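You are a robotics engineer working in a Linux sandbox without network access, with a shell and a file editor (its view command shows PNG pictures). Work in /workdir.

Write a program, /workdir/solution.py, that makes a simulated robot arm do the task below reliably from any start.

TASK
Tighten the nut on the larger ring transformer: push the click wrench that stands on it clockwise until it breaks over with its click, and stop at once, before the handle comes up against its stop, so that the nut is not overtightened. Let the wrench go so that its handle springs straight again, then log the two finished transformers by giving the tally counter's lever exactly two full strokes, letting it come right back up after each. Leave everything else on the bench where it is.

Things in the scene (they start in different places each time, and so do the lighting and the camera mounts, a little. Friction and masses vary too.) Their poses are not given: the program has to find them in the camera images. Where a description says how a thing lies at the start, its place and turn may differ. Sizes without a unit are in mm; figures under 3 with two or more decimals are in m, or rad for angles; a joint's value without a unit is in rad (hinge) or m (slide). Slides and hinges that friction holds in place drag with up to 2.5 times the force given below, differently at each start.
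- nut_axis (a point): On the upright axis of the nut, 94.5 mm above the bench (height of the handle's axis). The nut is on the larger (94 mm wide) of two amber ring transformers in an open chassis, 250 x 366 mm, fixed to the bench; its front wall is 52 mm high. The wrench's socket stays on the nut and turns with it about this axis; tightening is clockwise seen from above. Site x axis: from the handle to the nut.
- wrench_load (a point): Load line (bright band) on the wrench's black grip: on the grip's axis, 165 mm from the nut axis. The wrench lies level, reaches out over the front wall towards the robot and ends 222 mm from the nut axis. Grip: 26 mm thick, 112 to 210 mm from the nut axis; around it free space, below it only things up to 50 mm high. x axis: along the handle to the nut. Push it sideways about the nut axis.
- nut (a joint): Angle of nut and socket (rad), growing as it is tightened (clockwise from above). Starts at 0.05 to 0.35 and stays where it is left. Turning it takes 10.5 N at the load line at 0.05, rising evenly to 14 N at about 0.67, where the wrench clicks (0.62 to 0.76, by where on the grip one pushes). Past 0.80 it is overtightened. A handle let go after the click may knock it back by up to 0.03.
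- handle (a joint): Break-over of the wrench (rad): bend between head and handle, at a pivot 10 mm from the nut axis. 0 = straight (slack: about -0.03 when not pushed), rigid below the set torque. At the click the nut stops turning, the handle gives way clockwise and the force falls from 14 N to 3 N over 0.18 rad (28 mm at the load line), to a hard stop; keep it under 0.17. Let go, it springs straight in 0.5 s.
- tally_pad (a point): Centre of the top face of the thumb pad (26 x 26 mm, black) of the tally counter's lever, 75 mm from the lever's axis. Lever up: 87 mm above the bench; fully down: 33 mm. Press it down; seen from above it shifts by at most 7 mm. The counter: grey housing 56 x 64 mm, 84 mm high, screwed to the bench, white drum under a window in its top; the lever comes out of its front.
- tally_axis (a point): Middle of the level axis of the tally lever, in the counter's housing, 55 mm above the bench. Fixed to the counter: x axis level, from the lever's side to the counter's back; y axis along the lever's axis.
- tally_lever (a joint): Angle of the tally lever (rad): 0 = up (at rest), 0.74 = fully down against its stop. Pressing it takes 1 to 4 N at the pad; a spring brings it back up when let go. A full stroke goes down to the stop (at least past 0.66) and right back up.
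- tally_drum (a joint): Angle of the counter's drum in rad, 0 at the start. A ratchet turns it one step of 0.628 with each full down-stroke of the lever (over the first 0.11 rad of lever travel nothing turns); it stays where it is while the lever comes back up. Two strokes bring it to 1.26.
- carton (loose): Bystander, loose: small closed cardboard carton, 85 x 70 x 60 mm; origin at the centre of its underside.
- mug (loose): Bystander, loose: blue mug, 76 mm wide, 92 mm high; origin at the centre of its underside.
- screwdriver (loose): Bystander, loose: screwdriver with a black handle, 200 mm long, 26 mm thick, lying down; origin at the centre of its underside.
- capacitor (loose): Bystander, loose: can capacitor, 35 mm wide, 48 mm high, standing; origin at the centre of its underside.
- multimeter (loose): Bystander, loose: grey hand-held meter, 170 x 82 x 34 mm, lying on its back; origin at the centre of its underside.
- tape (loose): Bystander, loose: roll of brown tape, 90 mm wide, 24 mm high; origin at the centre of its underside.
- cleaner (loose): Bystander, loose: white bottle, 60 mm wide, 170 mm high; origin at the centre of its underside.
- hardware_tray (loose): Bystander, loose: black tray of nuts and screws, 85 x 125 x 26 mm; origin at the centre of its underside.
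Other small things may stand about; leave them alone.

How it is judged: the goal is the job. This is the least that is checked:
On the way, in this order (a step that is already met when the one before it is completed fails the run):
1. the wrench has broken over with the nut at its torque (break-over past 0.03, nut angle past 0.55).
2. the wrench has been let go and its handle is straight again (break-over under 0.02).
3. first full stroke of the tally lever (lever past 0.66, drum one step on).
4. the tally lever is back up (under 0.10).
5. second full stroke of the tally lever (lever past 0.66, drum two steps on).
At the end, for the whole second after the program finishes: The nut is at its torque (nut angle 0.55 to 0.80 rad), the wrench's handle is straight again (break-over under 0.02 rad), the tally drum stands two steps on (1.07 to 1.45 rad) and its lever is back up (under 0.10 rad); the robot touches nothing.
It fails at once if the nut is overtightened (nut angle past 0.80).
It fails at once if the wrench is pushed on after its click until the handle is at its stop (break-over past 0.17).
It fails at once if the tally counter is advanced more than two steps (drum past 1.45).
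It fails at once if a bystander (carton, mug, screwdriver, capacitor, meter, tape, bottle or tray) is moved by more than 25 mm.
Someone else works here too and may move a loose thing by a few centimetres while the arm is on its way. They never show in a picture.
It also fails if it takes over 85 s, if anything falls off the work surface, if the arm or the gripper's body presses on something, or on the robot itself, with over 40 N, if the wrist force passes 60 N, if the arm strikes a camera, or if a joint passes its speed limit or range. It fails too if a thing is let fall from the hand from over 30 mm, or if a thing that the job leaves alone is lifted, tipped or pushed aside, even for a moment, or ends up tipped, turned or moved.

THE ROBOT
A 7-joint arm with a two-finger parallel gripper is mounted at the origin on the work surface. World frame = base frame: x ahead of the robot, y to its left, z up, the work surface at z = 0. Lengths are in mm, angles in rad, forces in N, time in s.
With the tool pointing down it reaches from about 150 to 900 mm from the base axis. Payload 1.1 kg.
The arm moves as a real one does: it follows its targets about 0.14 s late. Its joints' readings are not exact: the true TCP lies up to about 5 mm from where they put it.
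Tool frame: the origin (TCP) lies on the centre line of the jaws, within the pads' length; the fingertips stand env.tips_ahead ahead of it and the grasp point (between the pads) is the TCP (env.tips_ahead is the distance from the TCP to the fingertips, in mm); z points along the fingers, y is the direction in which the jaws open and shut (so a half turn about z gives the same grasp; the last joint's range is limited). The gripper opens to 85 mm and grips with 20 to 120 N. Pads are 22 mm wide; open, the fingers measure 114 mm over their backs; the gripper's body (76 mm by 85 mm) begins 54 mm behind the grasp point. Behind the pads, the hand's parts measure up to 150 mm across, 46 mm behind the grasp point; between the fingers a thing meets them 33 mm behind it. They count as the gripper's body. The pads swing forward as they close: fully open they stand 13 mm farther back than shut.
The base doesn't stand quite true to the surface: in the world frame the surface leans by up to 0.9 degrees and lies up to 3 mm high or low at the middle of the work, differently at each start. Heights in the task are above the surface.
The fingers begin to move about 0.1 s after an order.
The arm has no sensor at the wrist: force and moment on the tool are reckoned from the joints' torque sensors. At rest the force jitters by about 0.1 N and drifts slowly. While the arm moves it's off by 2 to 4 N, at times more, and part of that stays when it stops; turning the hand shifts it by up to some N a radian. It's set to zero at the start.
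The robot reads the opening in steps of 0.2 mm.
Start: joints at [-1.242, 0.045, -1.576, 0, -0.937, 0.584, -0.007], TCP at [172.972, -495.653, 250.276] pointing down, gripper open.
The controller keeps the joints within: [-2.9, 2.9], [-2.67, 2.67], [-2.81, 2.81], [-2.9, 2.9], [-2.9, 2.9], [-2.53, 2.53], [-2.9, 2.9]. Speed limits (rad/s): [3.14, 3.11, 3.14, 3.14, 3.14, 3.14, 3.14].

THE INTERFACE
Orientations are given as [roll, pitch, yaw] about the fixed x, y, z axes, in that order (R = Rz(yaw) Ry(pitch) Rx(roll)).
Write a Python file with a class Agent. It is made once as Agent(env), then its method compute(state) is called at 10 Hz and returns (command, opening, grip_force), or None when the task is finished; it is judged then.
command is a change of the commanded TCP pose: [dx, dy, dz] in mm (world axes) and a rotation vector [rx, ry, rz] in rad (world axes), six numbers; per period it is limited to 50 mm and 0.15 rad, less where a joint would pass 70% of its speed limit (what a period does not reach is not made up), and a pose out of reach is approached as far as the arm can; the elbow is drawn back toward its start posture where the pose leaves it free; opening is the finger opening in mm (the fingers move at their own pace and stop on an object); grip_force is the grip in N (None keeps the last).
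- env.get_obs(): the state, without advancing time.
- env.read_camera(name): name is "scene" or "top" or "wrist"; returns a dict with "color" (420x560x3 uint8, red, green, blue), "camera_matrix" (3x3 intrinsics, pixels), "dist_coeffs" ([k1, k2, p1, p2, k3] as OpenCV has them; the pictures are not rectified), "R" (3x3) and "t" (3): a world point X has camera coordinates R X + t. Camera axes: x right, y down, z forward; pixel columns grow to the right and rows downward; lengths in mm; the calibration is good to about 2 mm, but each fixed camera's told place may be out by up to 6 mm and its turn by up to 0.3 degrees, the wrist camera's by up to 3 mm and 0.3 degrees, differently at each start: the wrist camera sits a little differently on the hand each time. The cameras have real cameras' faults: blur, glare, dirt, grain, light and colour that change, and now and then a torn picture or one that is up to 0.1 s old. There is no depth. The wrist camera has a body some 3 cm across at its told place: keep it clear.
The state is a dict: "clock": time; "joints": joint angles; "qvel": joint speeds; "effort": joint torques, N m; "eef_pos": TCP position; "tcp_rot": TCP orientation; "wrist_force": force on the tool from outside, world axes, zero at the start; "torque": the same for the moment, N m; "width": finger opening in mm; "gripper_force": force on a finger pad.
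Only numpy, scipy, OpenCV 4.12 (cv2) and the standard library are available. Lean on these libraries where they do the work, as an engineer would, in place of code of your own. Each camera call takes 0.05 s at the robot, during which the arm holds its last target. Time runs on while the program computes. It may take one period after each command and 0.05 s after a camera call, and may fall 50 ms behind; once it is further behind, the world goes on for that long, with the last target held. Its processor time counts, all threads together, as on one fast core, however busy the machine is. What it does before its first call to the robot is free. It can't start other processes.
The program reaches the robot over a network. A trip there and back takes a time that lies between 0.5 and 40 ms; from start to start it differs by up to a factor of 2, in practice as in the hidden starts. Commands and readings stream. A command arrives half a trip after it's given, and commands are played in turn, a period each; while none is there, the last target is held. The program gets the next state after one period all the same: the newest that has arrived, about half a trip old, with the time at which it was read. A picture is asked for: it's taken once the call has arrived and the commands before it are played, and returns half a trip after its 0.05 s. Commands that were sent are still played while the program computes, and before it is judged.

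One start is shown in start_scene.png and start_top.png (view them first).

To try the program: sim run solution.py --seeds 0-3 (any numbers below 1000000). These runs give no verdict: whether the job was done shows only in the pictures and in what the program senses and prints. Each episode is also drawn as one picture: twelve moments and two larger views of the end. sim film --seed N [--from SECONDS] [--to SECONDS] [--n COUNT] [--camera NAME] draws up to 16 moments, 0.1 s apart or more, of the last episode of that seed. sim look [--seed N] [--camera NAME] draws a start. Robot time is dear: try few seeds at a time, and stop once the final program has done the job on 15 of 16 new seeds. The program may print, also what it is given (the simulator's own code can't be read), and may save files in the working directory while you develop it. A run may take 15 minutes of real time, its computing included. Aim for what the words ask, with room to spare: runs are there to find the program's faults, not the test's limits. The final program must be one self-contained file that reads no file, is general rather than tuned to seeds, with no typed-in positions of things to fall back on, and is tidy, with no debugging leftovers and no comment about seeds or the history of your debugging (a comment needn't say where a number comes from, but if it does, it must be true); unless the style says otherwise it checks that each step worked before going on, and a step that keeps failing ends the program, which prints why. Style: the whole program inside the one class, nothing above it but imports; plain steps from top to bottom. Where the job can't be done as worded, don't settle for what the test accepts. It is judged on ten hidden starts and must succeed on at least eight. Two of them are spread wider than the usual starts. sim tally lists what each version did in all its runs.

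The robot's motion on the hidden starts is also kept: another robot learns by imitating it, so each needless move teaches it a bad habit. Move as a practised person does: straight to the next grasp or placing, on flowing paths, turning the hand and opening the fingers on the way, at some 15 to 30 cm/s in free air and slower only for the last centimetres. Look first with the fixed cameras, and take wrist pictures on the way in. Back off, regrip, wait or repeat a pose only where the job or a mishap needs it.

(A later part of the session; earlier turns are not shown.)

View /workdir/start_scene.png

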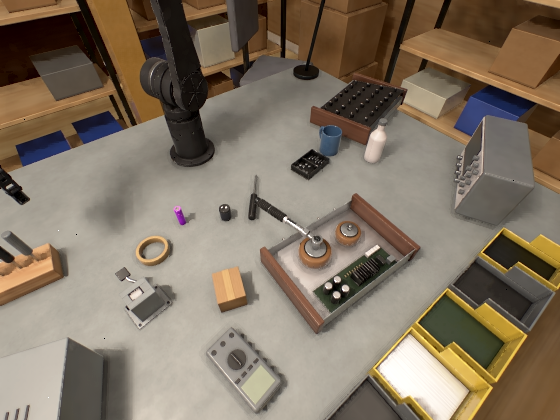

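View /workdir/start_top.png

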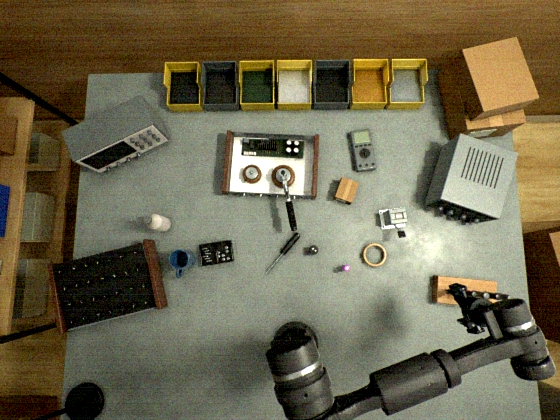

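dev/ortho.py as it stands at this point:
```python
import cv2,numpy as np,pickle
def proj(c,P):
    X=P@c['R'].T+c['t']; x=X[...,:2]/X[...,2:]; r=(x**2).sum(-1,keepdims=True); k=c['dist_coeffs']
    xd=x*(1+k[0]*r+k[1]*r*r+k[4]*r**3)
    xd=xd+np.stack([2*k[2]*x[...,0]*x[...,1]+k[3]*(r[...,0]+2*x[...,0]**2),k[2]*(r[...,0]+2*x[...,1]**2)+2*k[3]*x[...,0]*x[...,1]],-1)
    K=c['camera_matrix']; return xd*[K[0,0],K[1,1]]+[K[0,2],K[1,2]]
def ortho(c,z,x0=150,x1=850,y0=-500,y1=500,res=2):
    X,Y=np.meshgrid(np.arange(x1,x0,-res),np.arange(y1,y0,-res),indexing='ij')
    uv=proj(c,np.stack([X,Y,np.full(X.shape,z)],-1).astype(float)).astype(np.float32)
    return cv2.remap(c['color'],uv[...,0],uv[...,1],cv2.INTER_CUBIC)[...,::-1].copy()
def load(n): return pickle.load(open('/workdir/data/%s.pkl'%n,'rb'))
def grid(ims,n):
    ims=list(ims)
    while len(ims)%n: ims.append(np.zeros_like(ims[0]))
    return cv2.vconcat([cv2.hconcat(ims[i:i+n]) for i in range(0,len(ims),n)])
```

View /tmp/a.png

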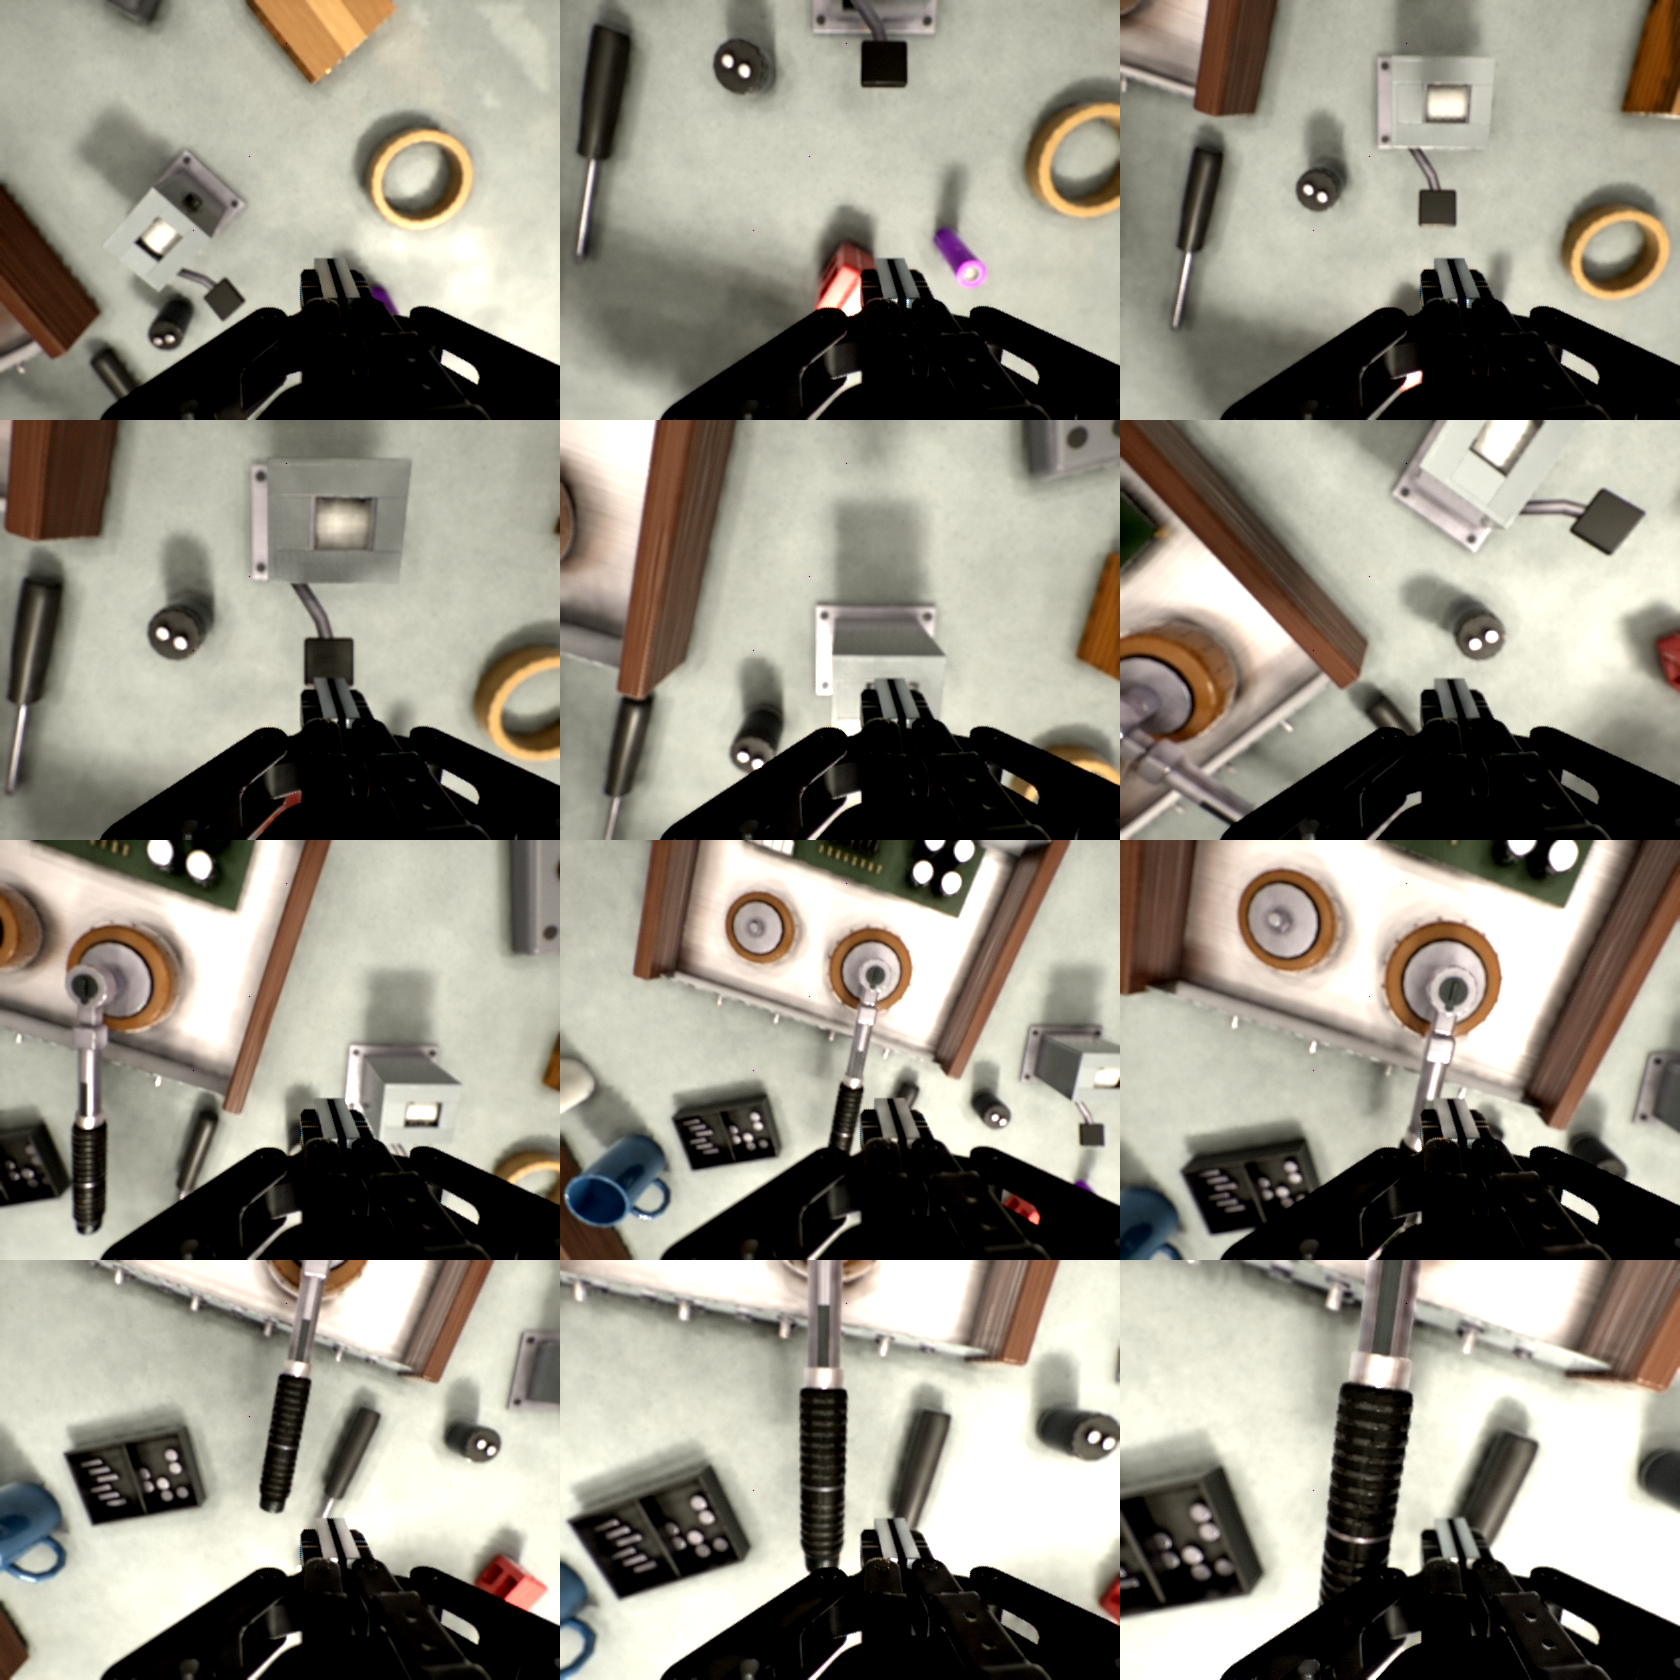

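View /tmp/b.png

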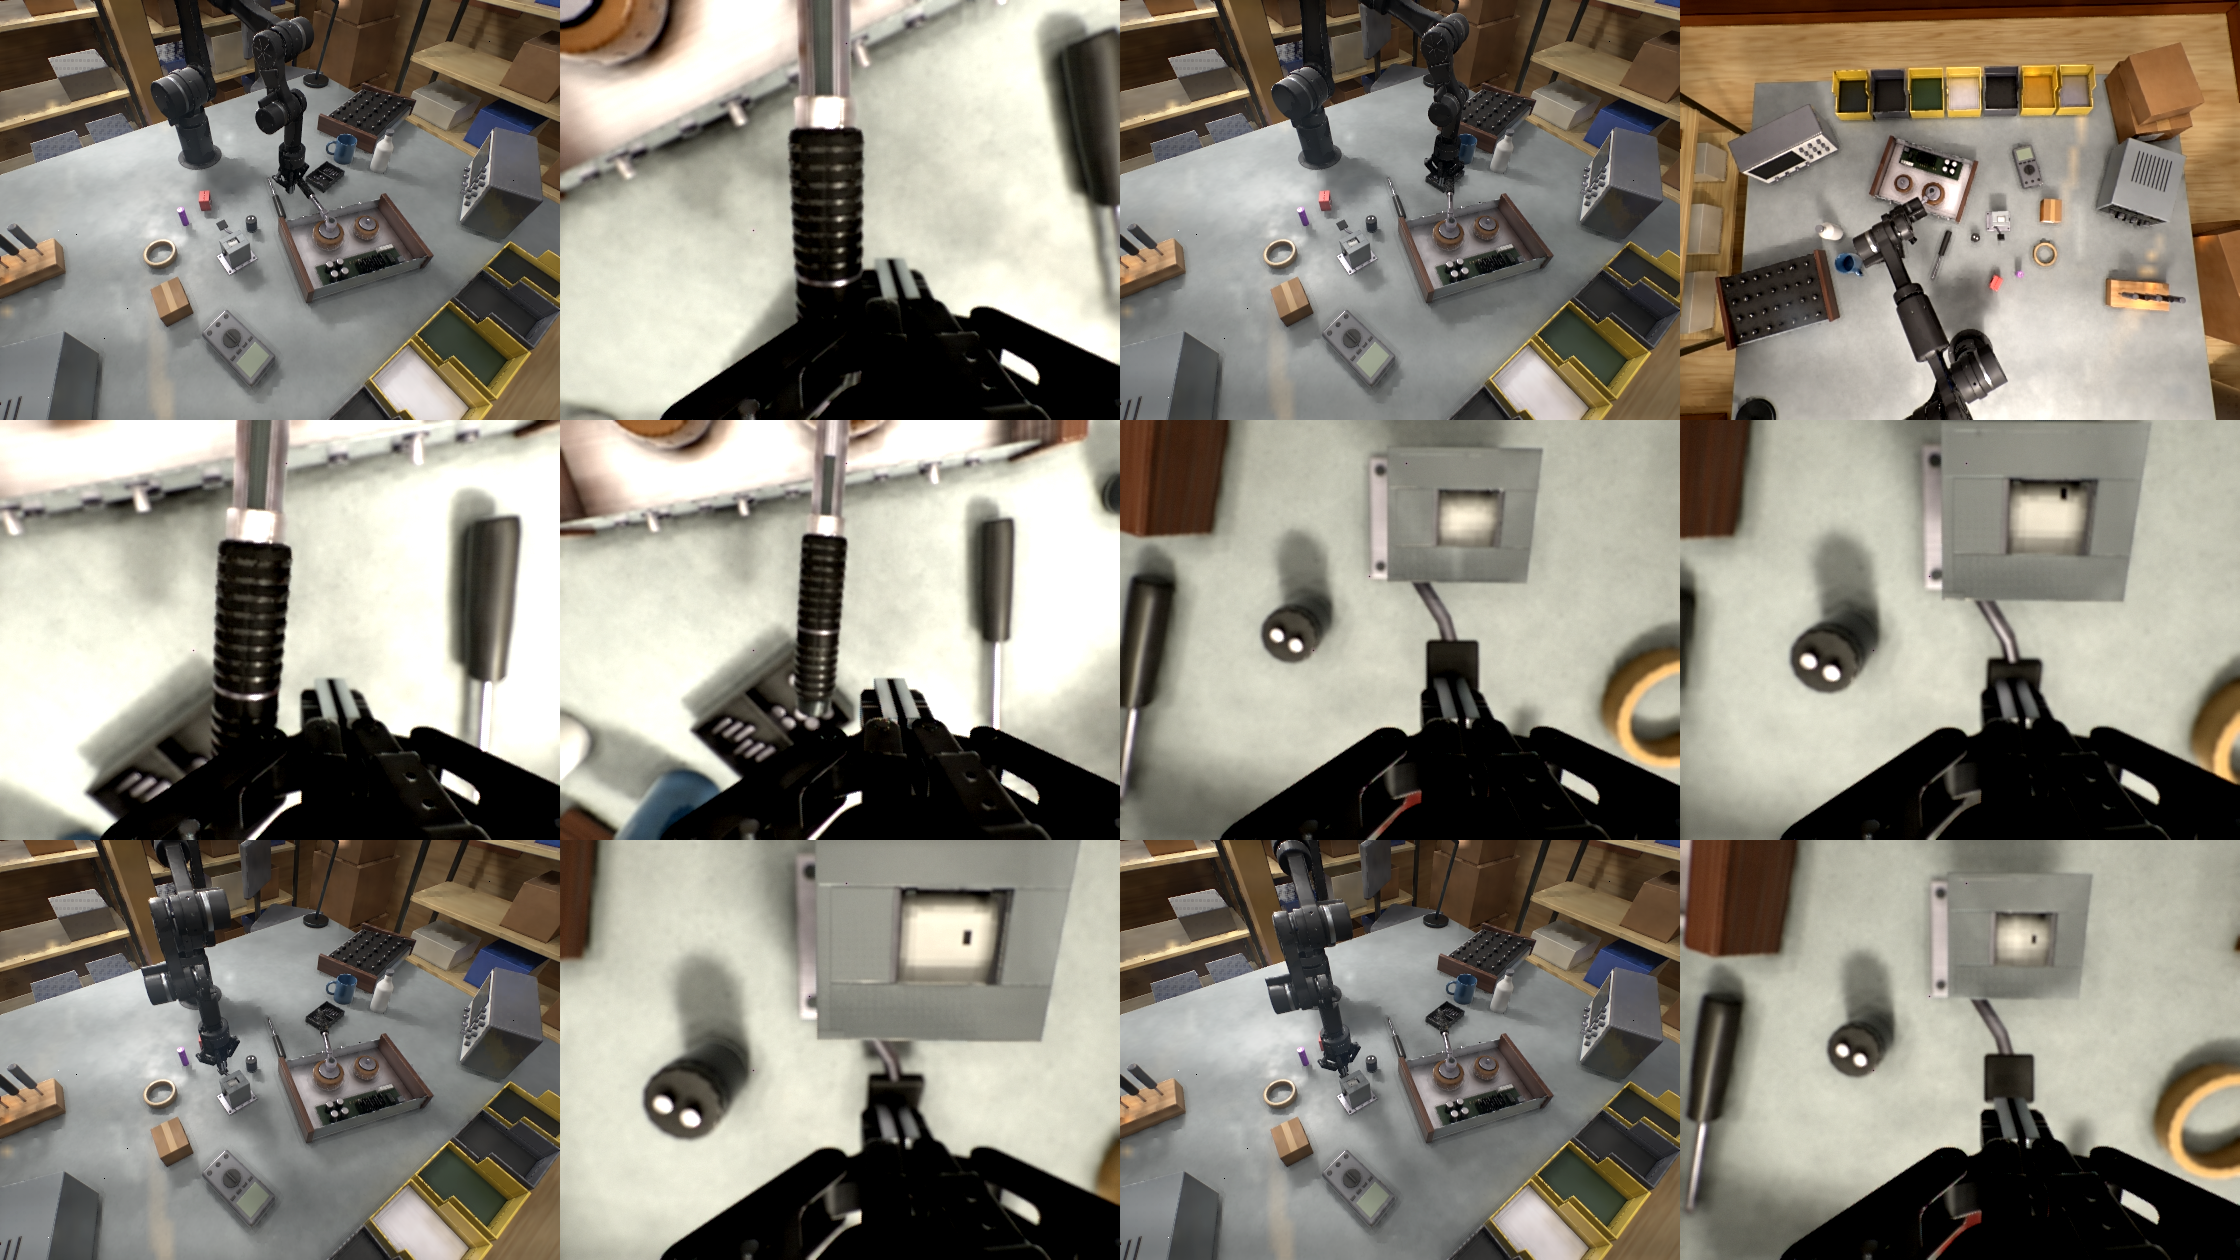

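```bash
cd /workdir/dev; cat > tri.py <<'E'
from ortho import *
log,pics=load('ex4')
def tri(obs):
    A=[];b=[]
    for i,u,v in obs:
        c=pics[i][2]; x=cv2.undistortPoints(np.array([[[u,v]]],float),c['camera_matrix'],c['dist_coeffs'])[0,0]
        d=c['R'].T@np.r_[x,1]; d/=np.linalg.norm(d); o=-c['R'].T@c['t']; M=np.eye(3)-np.outer(d,d); A.append(M); b.append(M@o)
    X=np.linalg.lstsq(np.vstack(A),np.concatenate(b),rcond=None)[0]
    return X.round(1),np.round([np.linalg.norm(proj(pics[i][2],X)-[u,v]) for i,u,v in obs],1)
def gridded(c,z,x0,x1,y0,y1,res,step=10):
    im=ortho(c,z,x0,x1,y0,y1,res); o=im.copy()
    for x in range(x0,x1,step):
        r=int((x1-x)/res); cv2.line(o,(0,r),(9999,r),(0,0,255) if x%50 else (255,0,0),1)
        if x%50==0: cv2.putText(im,str(x),(0,r),0,.5,(0,255,255),1); cv2.putText(o,str(x),(0,r),0,.5,(0,255,255),1)
    for y in range(y0,y1,step):
        r=int((y1-y)/res); cv2.line(o,(r,0),(r,9999),(0,0,255) if y%50 else (255,0,0),1)
        if y%50==0: cv2.putText(im,str(y),(r,12),0,.5,(0,255,255),1); cv2.putText(o,str(y),(r,12),0,.5,(0,255,255),1)
    return cv2.addWeighted(im,.75,o,.25,0)
if __name__=='__main__':
    print('pad c',tri([(0,224,298),(1,324,63),(2,318,207),(5,488,101)]))
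    print('pad front-left',tri([(0,226,319),(1,302,86),(2,300,225),(5,490,134)]))
    print('pad back-left',tri([(0,204,294),(1,302,41),(2,300,190),(3,305,218),(5,451,113)]))
    print('top back right',tri([(2,376,58),(3,411,39),(4,385,236),(7,560,225)][:3]))
    print('top back left',tri([(2,273,57),(3,268,38),(4,273,235),(0,104,246)]))
    print('plate holes',tri([(2,264,65),(3,260,56),(4,264,196),(6,356,213)]),tri([(2,264,138),(3,260,147),(4,264,265),(1,262,20)]),tri([(0,186,160),(4,368,195),(6,430,213)]),tri([(0,235,203),(1,366,22)]))
    print('ratchet',tri([(6,84,149),(7,315,135),(8,334,153)]))
    print('small nut',tri([(7,193,86),(8,157,79)]))
    print('cheek R front',tri([(6,223,271),(7,385,233),(8,426,284),(9,422,120)]),tri([(6,240,274),(7,399,238),(8,446,291),(9,439,122)]))
    print('band',tri([(6,89,343),(9,280,188),(10,262,229),(11,238,281)]))
    print('grip start',tri([(6,90,282),(7,291,246),(9,296,117),(10,263,129),(11,256,128)]))
    print('cap',tri([(7,374,27),(8,392,20)]),tri([(7,403,12),(8,441,15)]))
    cv2.imwrite('/tmp/a.png',grid([gridded(pics[i][2],z,390,560,-190,-50,.25) for i,z in [(2,84),(3,84),(0,84),(2,4),(4,4),(0,4)]],3))
    cv2.imwrite('/tmp/b.png',grid([gridded(pics[i][2],z,350,850,-50,450,.55) for i,z in [(7,50),(7,94.5)]],2))
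E
python3 tri.py
```

View /tmp/a.png

View /tmp/b.png

```text
pad c (array([ 431.4, -123.2,   86.2]), array([0.6, 2.1, 0.5, 2.6]))
pad front-left (array([ 418.9, -110.9,   87.9]), array([1.5, 2. , 0.5, 2.7]))
pad back-left (array([ 442.7, -110.5,   80.7]), array([1.7, 2.4, 0.6, 1. , 1.8]))
top back right (array([ 527.7, -155.5,   85.7]), array([0.8, 1.1, 0.1]))
top back left (array([527.7, -92.3,  84.7]), array([0.2, 2.6, 1.2, 1.6]))
plate holes (array([530.8, -83.6,   9.5]), array([0.8, 0.5, 0.8, 0.3])) (array([470.7, -82.7,   6.4]), array([0.9, 0.6, 0.5, 1. ])) (array([ 530.1, -163.5,    5.6]), array([0.3, 2. , 1.3])) (array([ 469.4, -162.9,    3. ]), array([0.5, 0.7]))
ratchet (array([610. , 130.9, 105.3]), array([2.2, 1.5, 0.8]))
small nut (array([657. , 254.5,  45.3]), array([0., 0.]))
cheek R front (array([497.6,  44.8,  67. ]), array([3.1, 2.8, 1.5, 1.7])) (array([494.8,  30.1,  70.8]), array([1.5, 1.4, 1.6, 1. ]))
band (array([443.3, 161.6,  99.5]), array([3.4, 3.3, 2.5, 2.8]))
grip start (array([499.1, 151.7,  96.5]), array([1.7, 1.2, 0.5, 1.4, 2.4]))
cap (array([ 785.7,  -28.9, -352.4]), array([2.7, 3.2])) (array([722.5,  29.9,   1. ]), array([14. , 19.6]))
```

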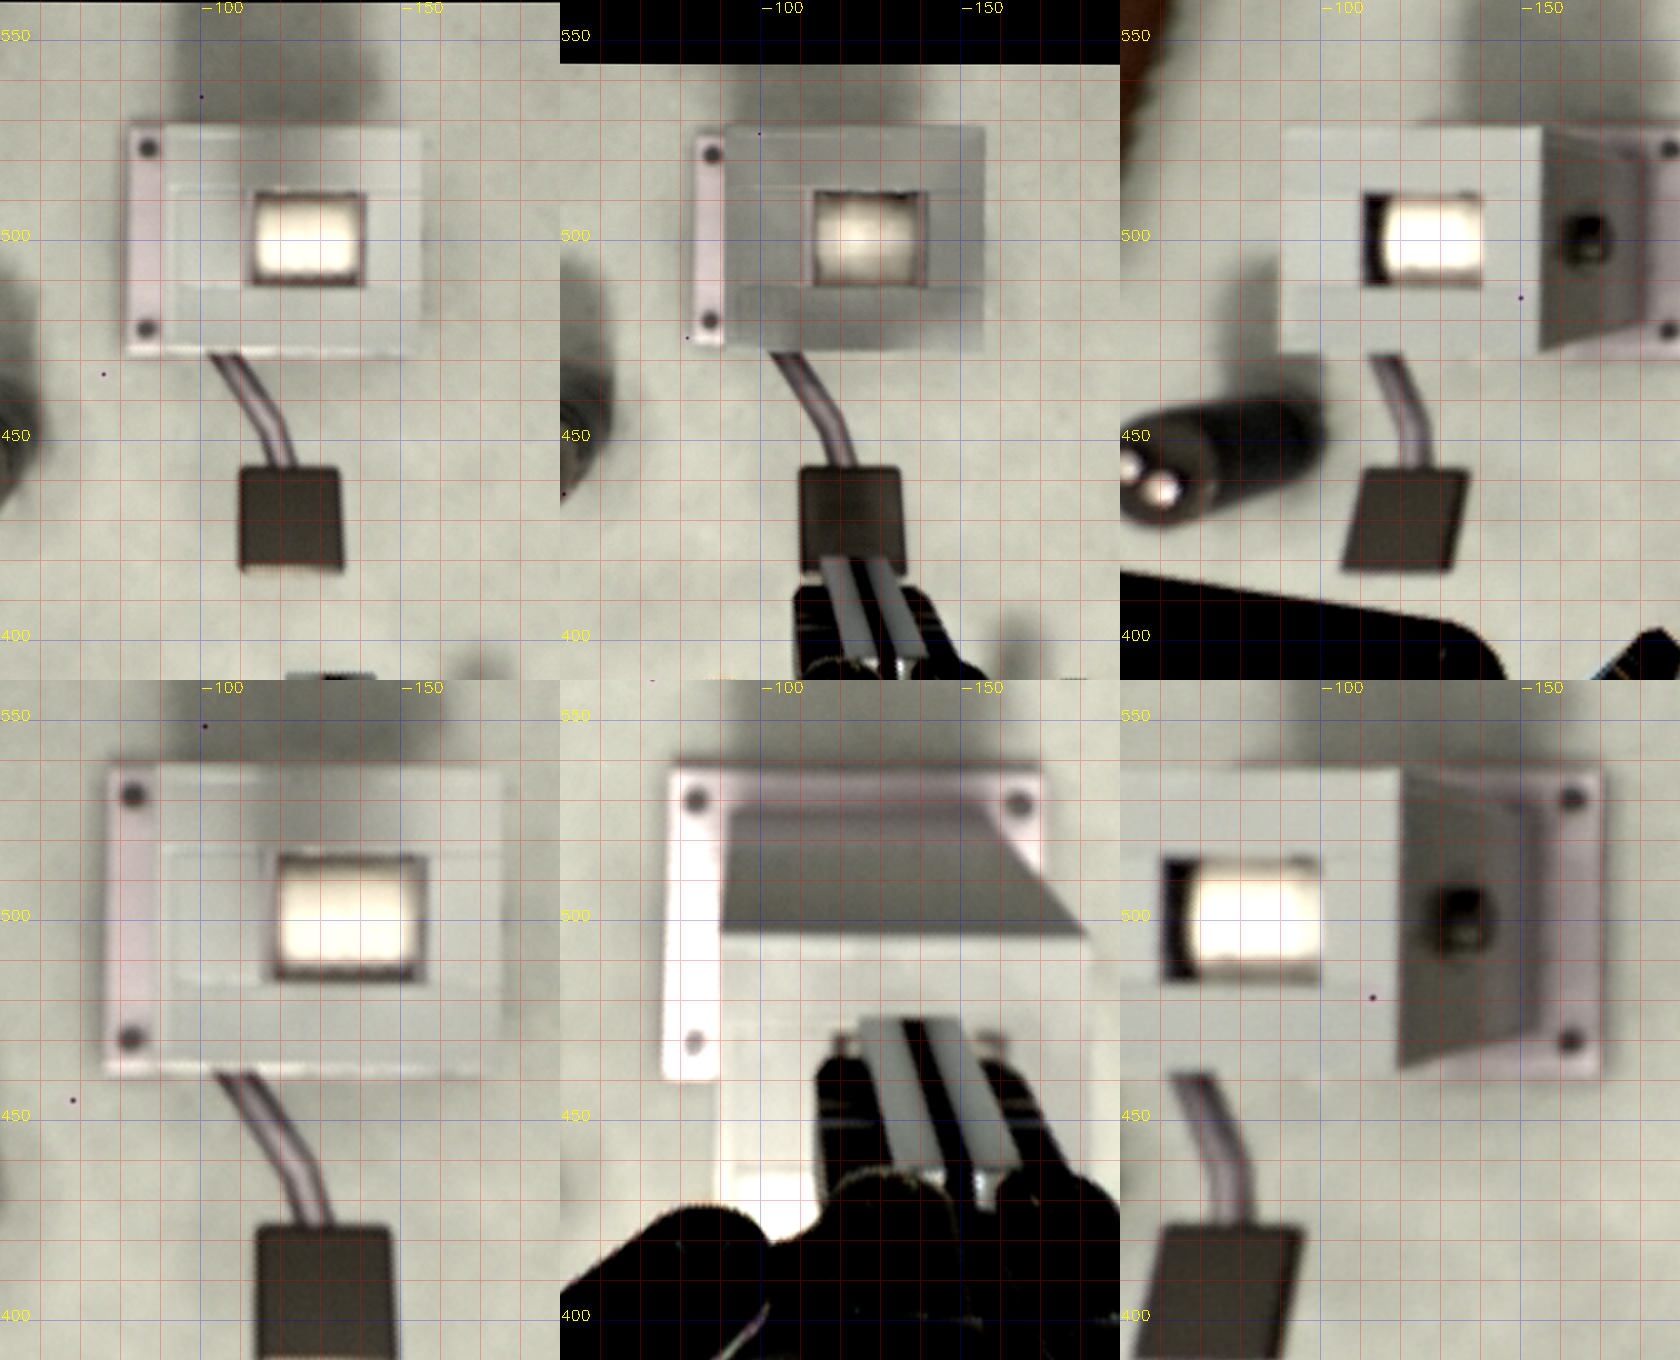

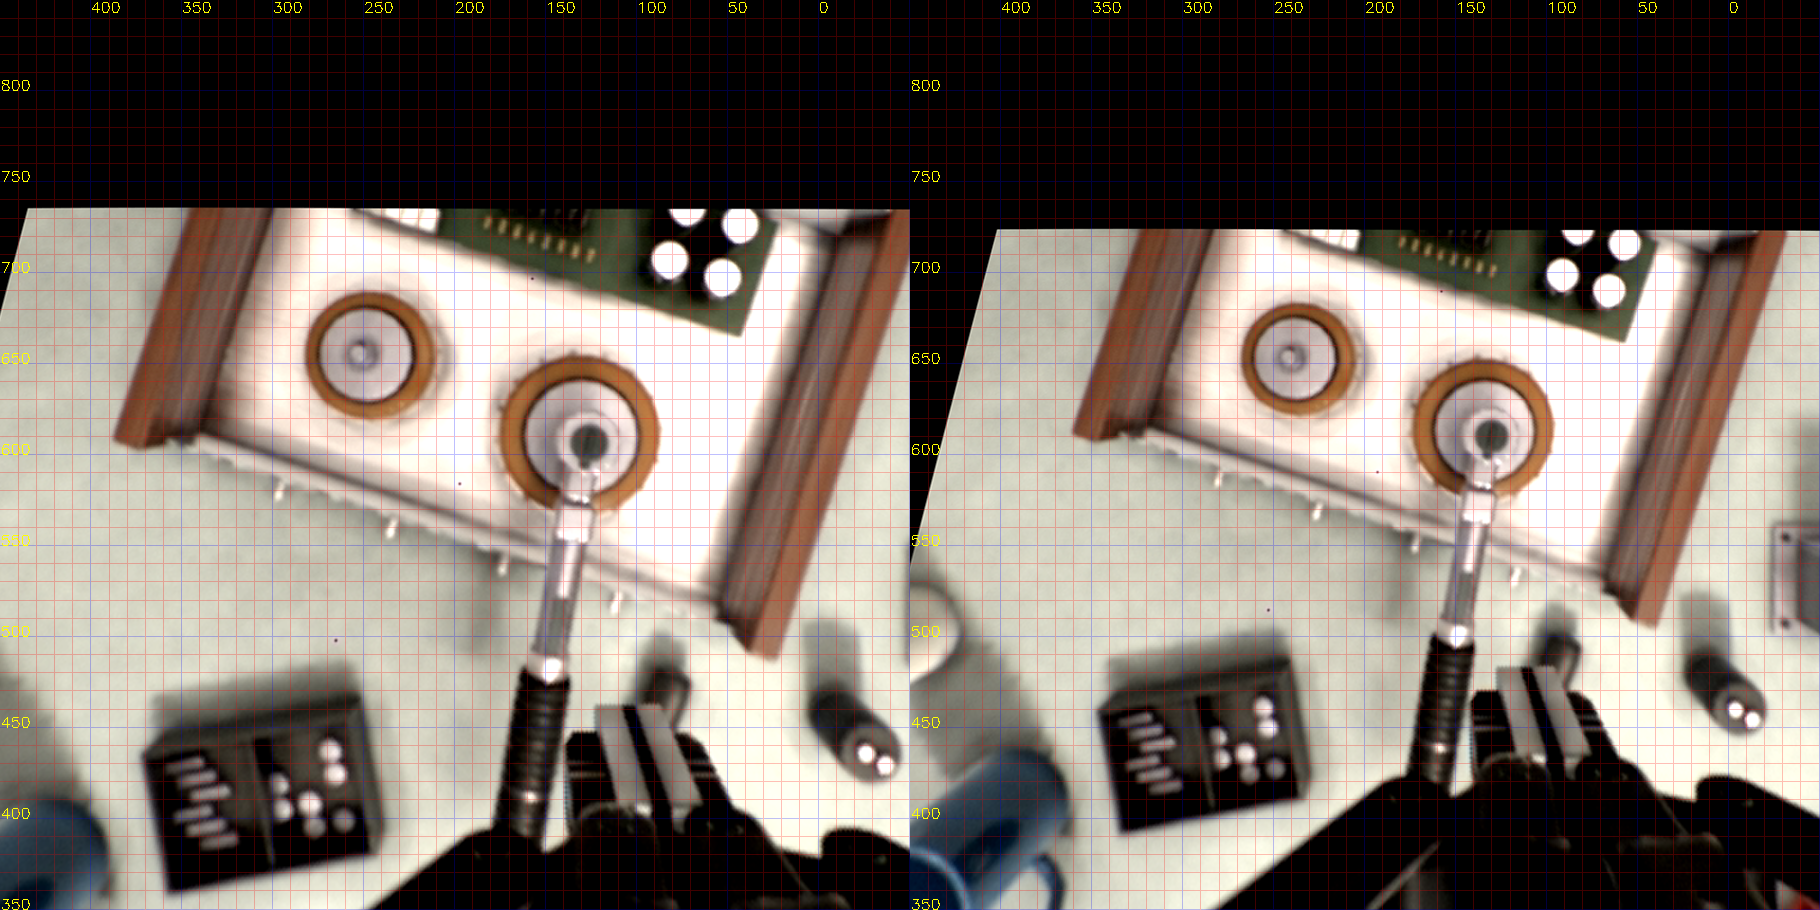

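```bash
cd /workdir/dev; cat > t2.py <<'E'
from tri import *
def framed(c,x,y,a):
    R=np.array([[np.cos(a),-np.sin(a),0],[np.sin(a),np.cos(a),0],[0,0,1]])
    return dict(c,R=c['R']@R,t=c['t']+c['R']@[x,y,0])
if __name__=='__main__':
  s=load('s4')
  ims=[gridded(framed(pics[i][2],610,131,-.313),z,-100,200,-150,250,.6) for i,z in [(7,8),(7,40),(7,69),(6,8),(6,40),(6,69),(8,8),(8,40),(8,69)]]
  cv2.imwrite('/tmp/a.png',grid(ims,3))
  ims=[gridded(framed(c,600,135,-.313),z,-100,200,-150,250,.6) for c in (s['top'][0],s['scene'][0]) for z in (8,40,69)]
  ims+=[gridded(framed(pics[i][2],610,131,-.19),94.5,-250,50,-200,200,.6) for i in (6,9,10)]
  cv2.imwrite('/tmp/b.png',grid(ims,3))
E
python3 t2.py
```

View /tmp/a.png

View /tmp/b.png

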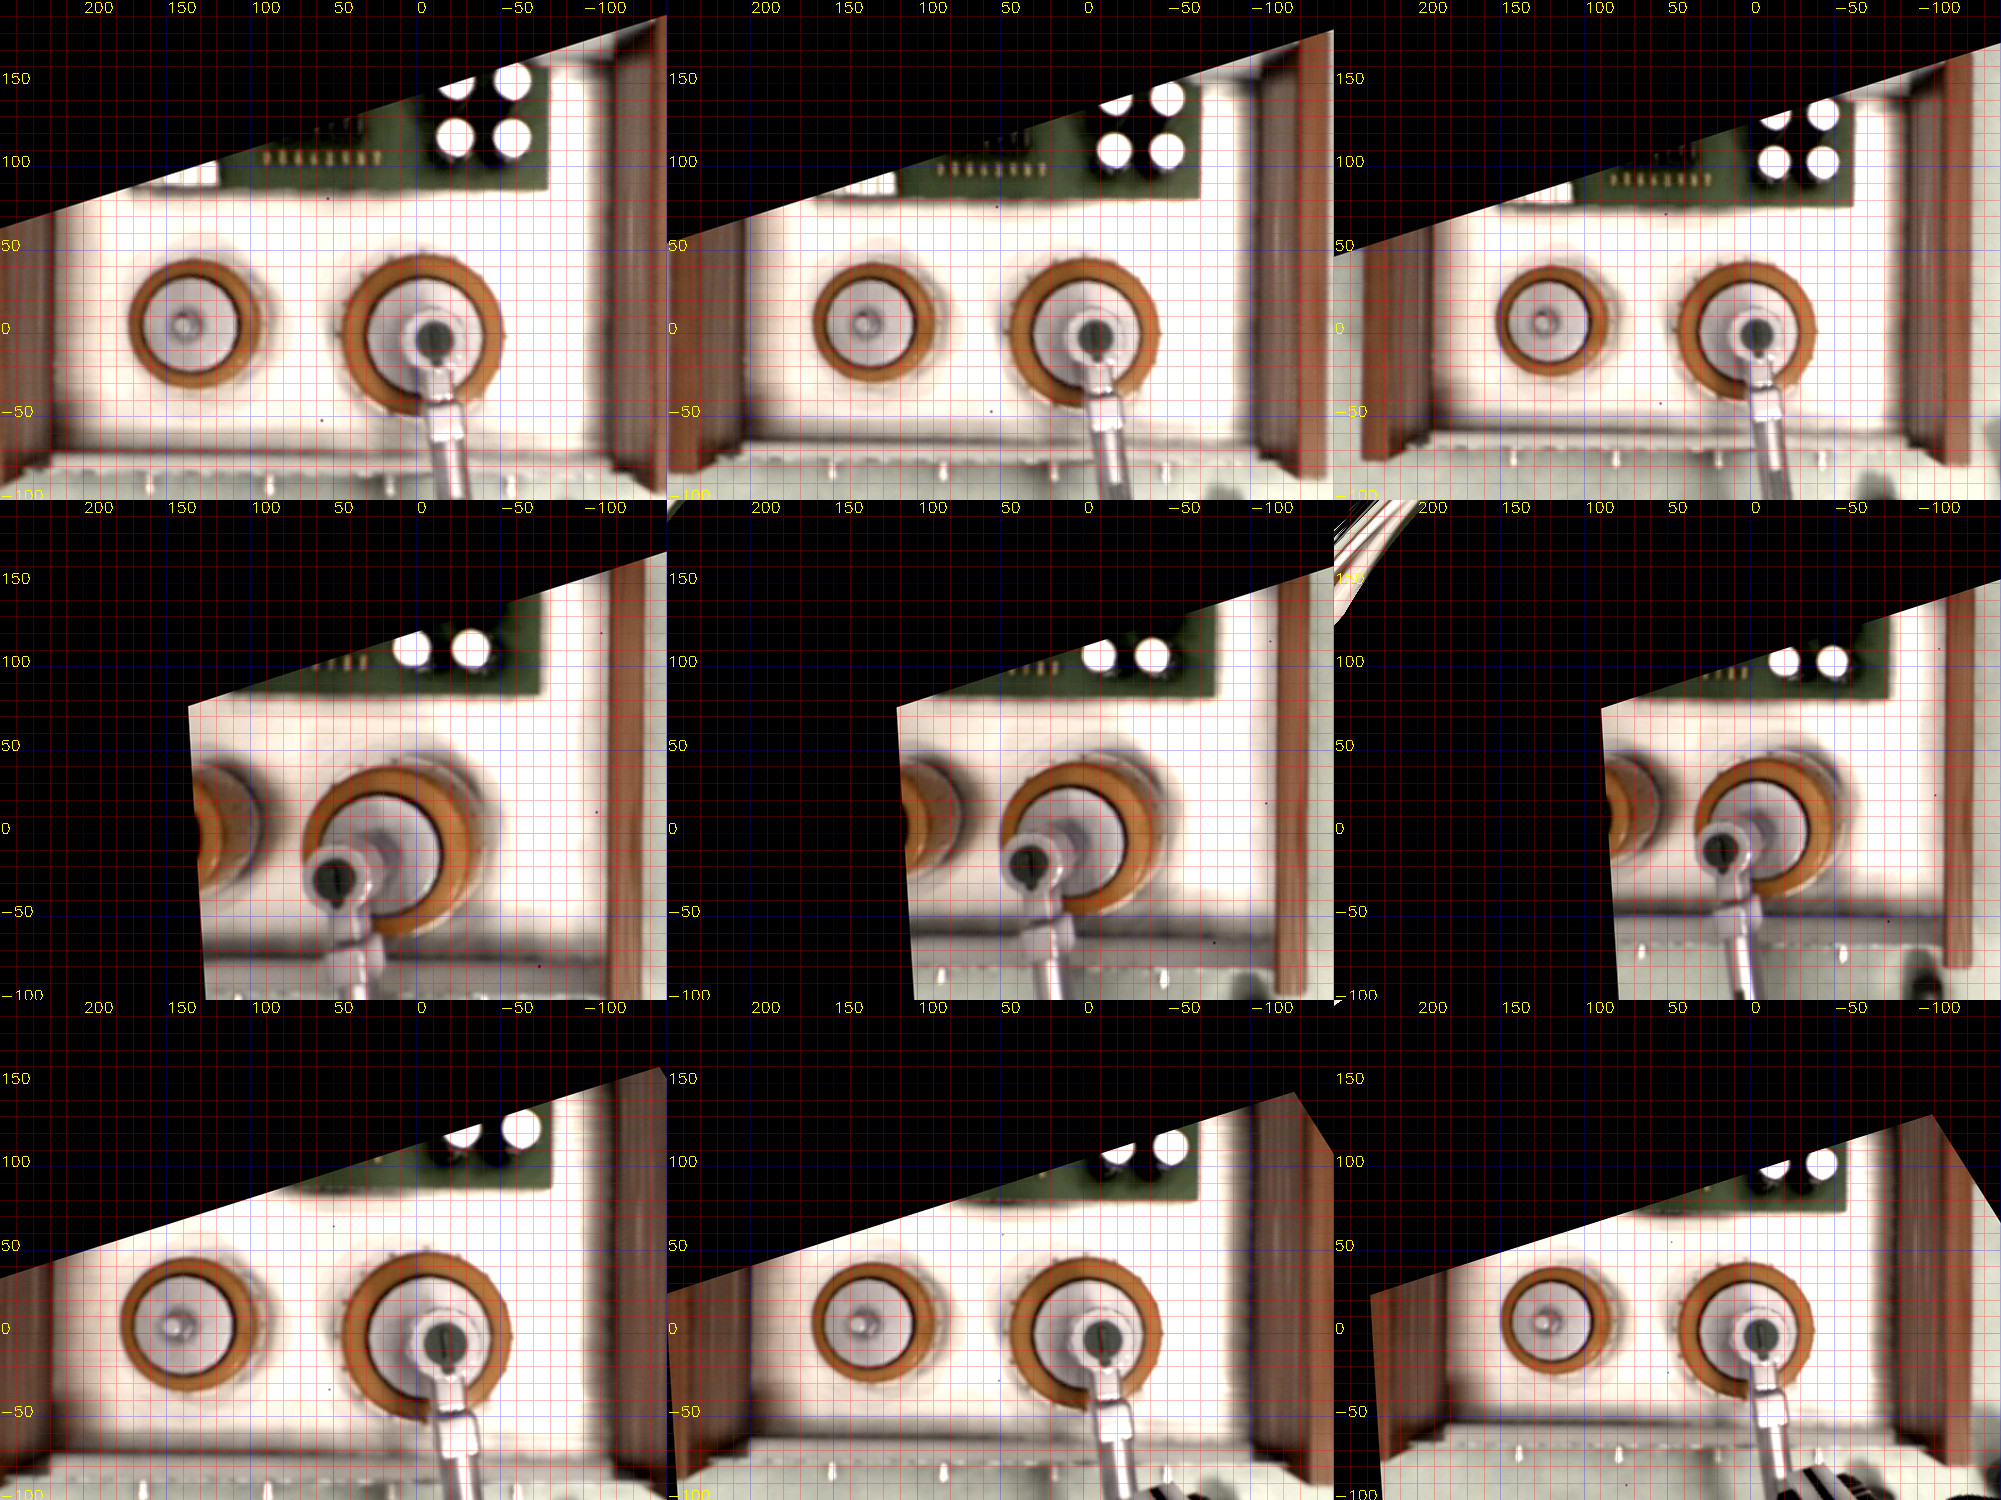

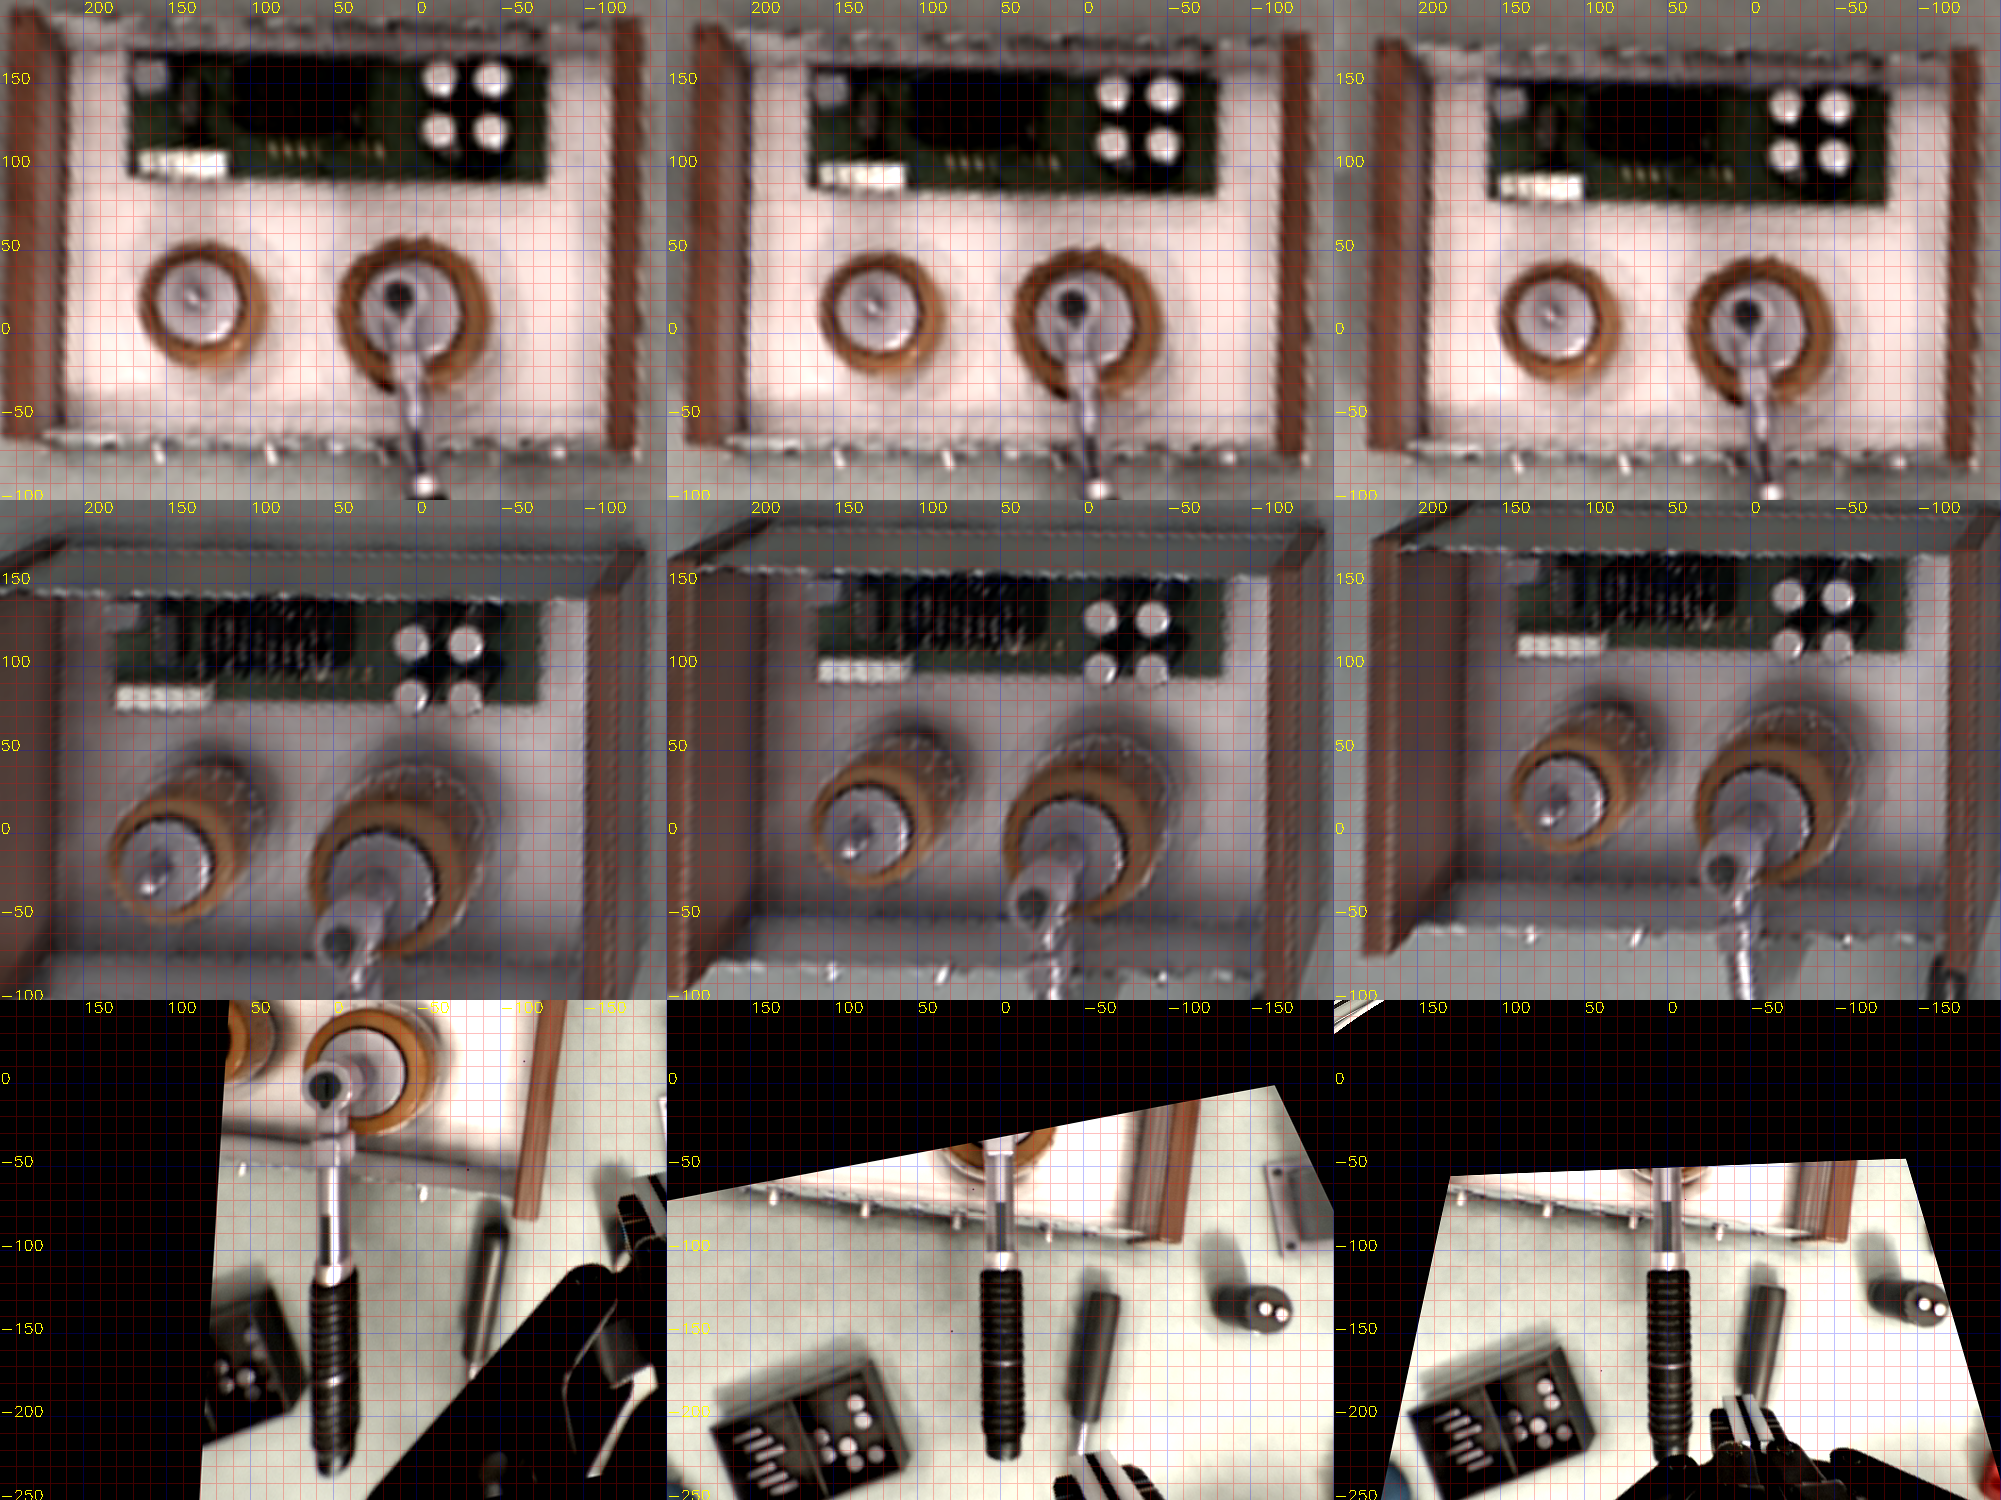

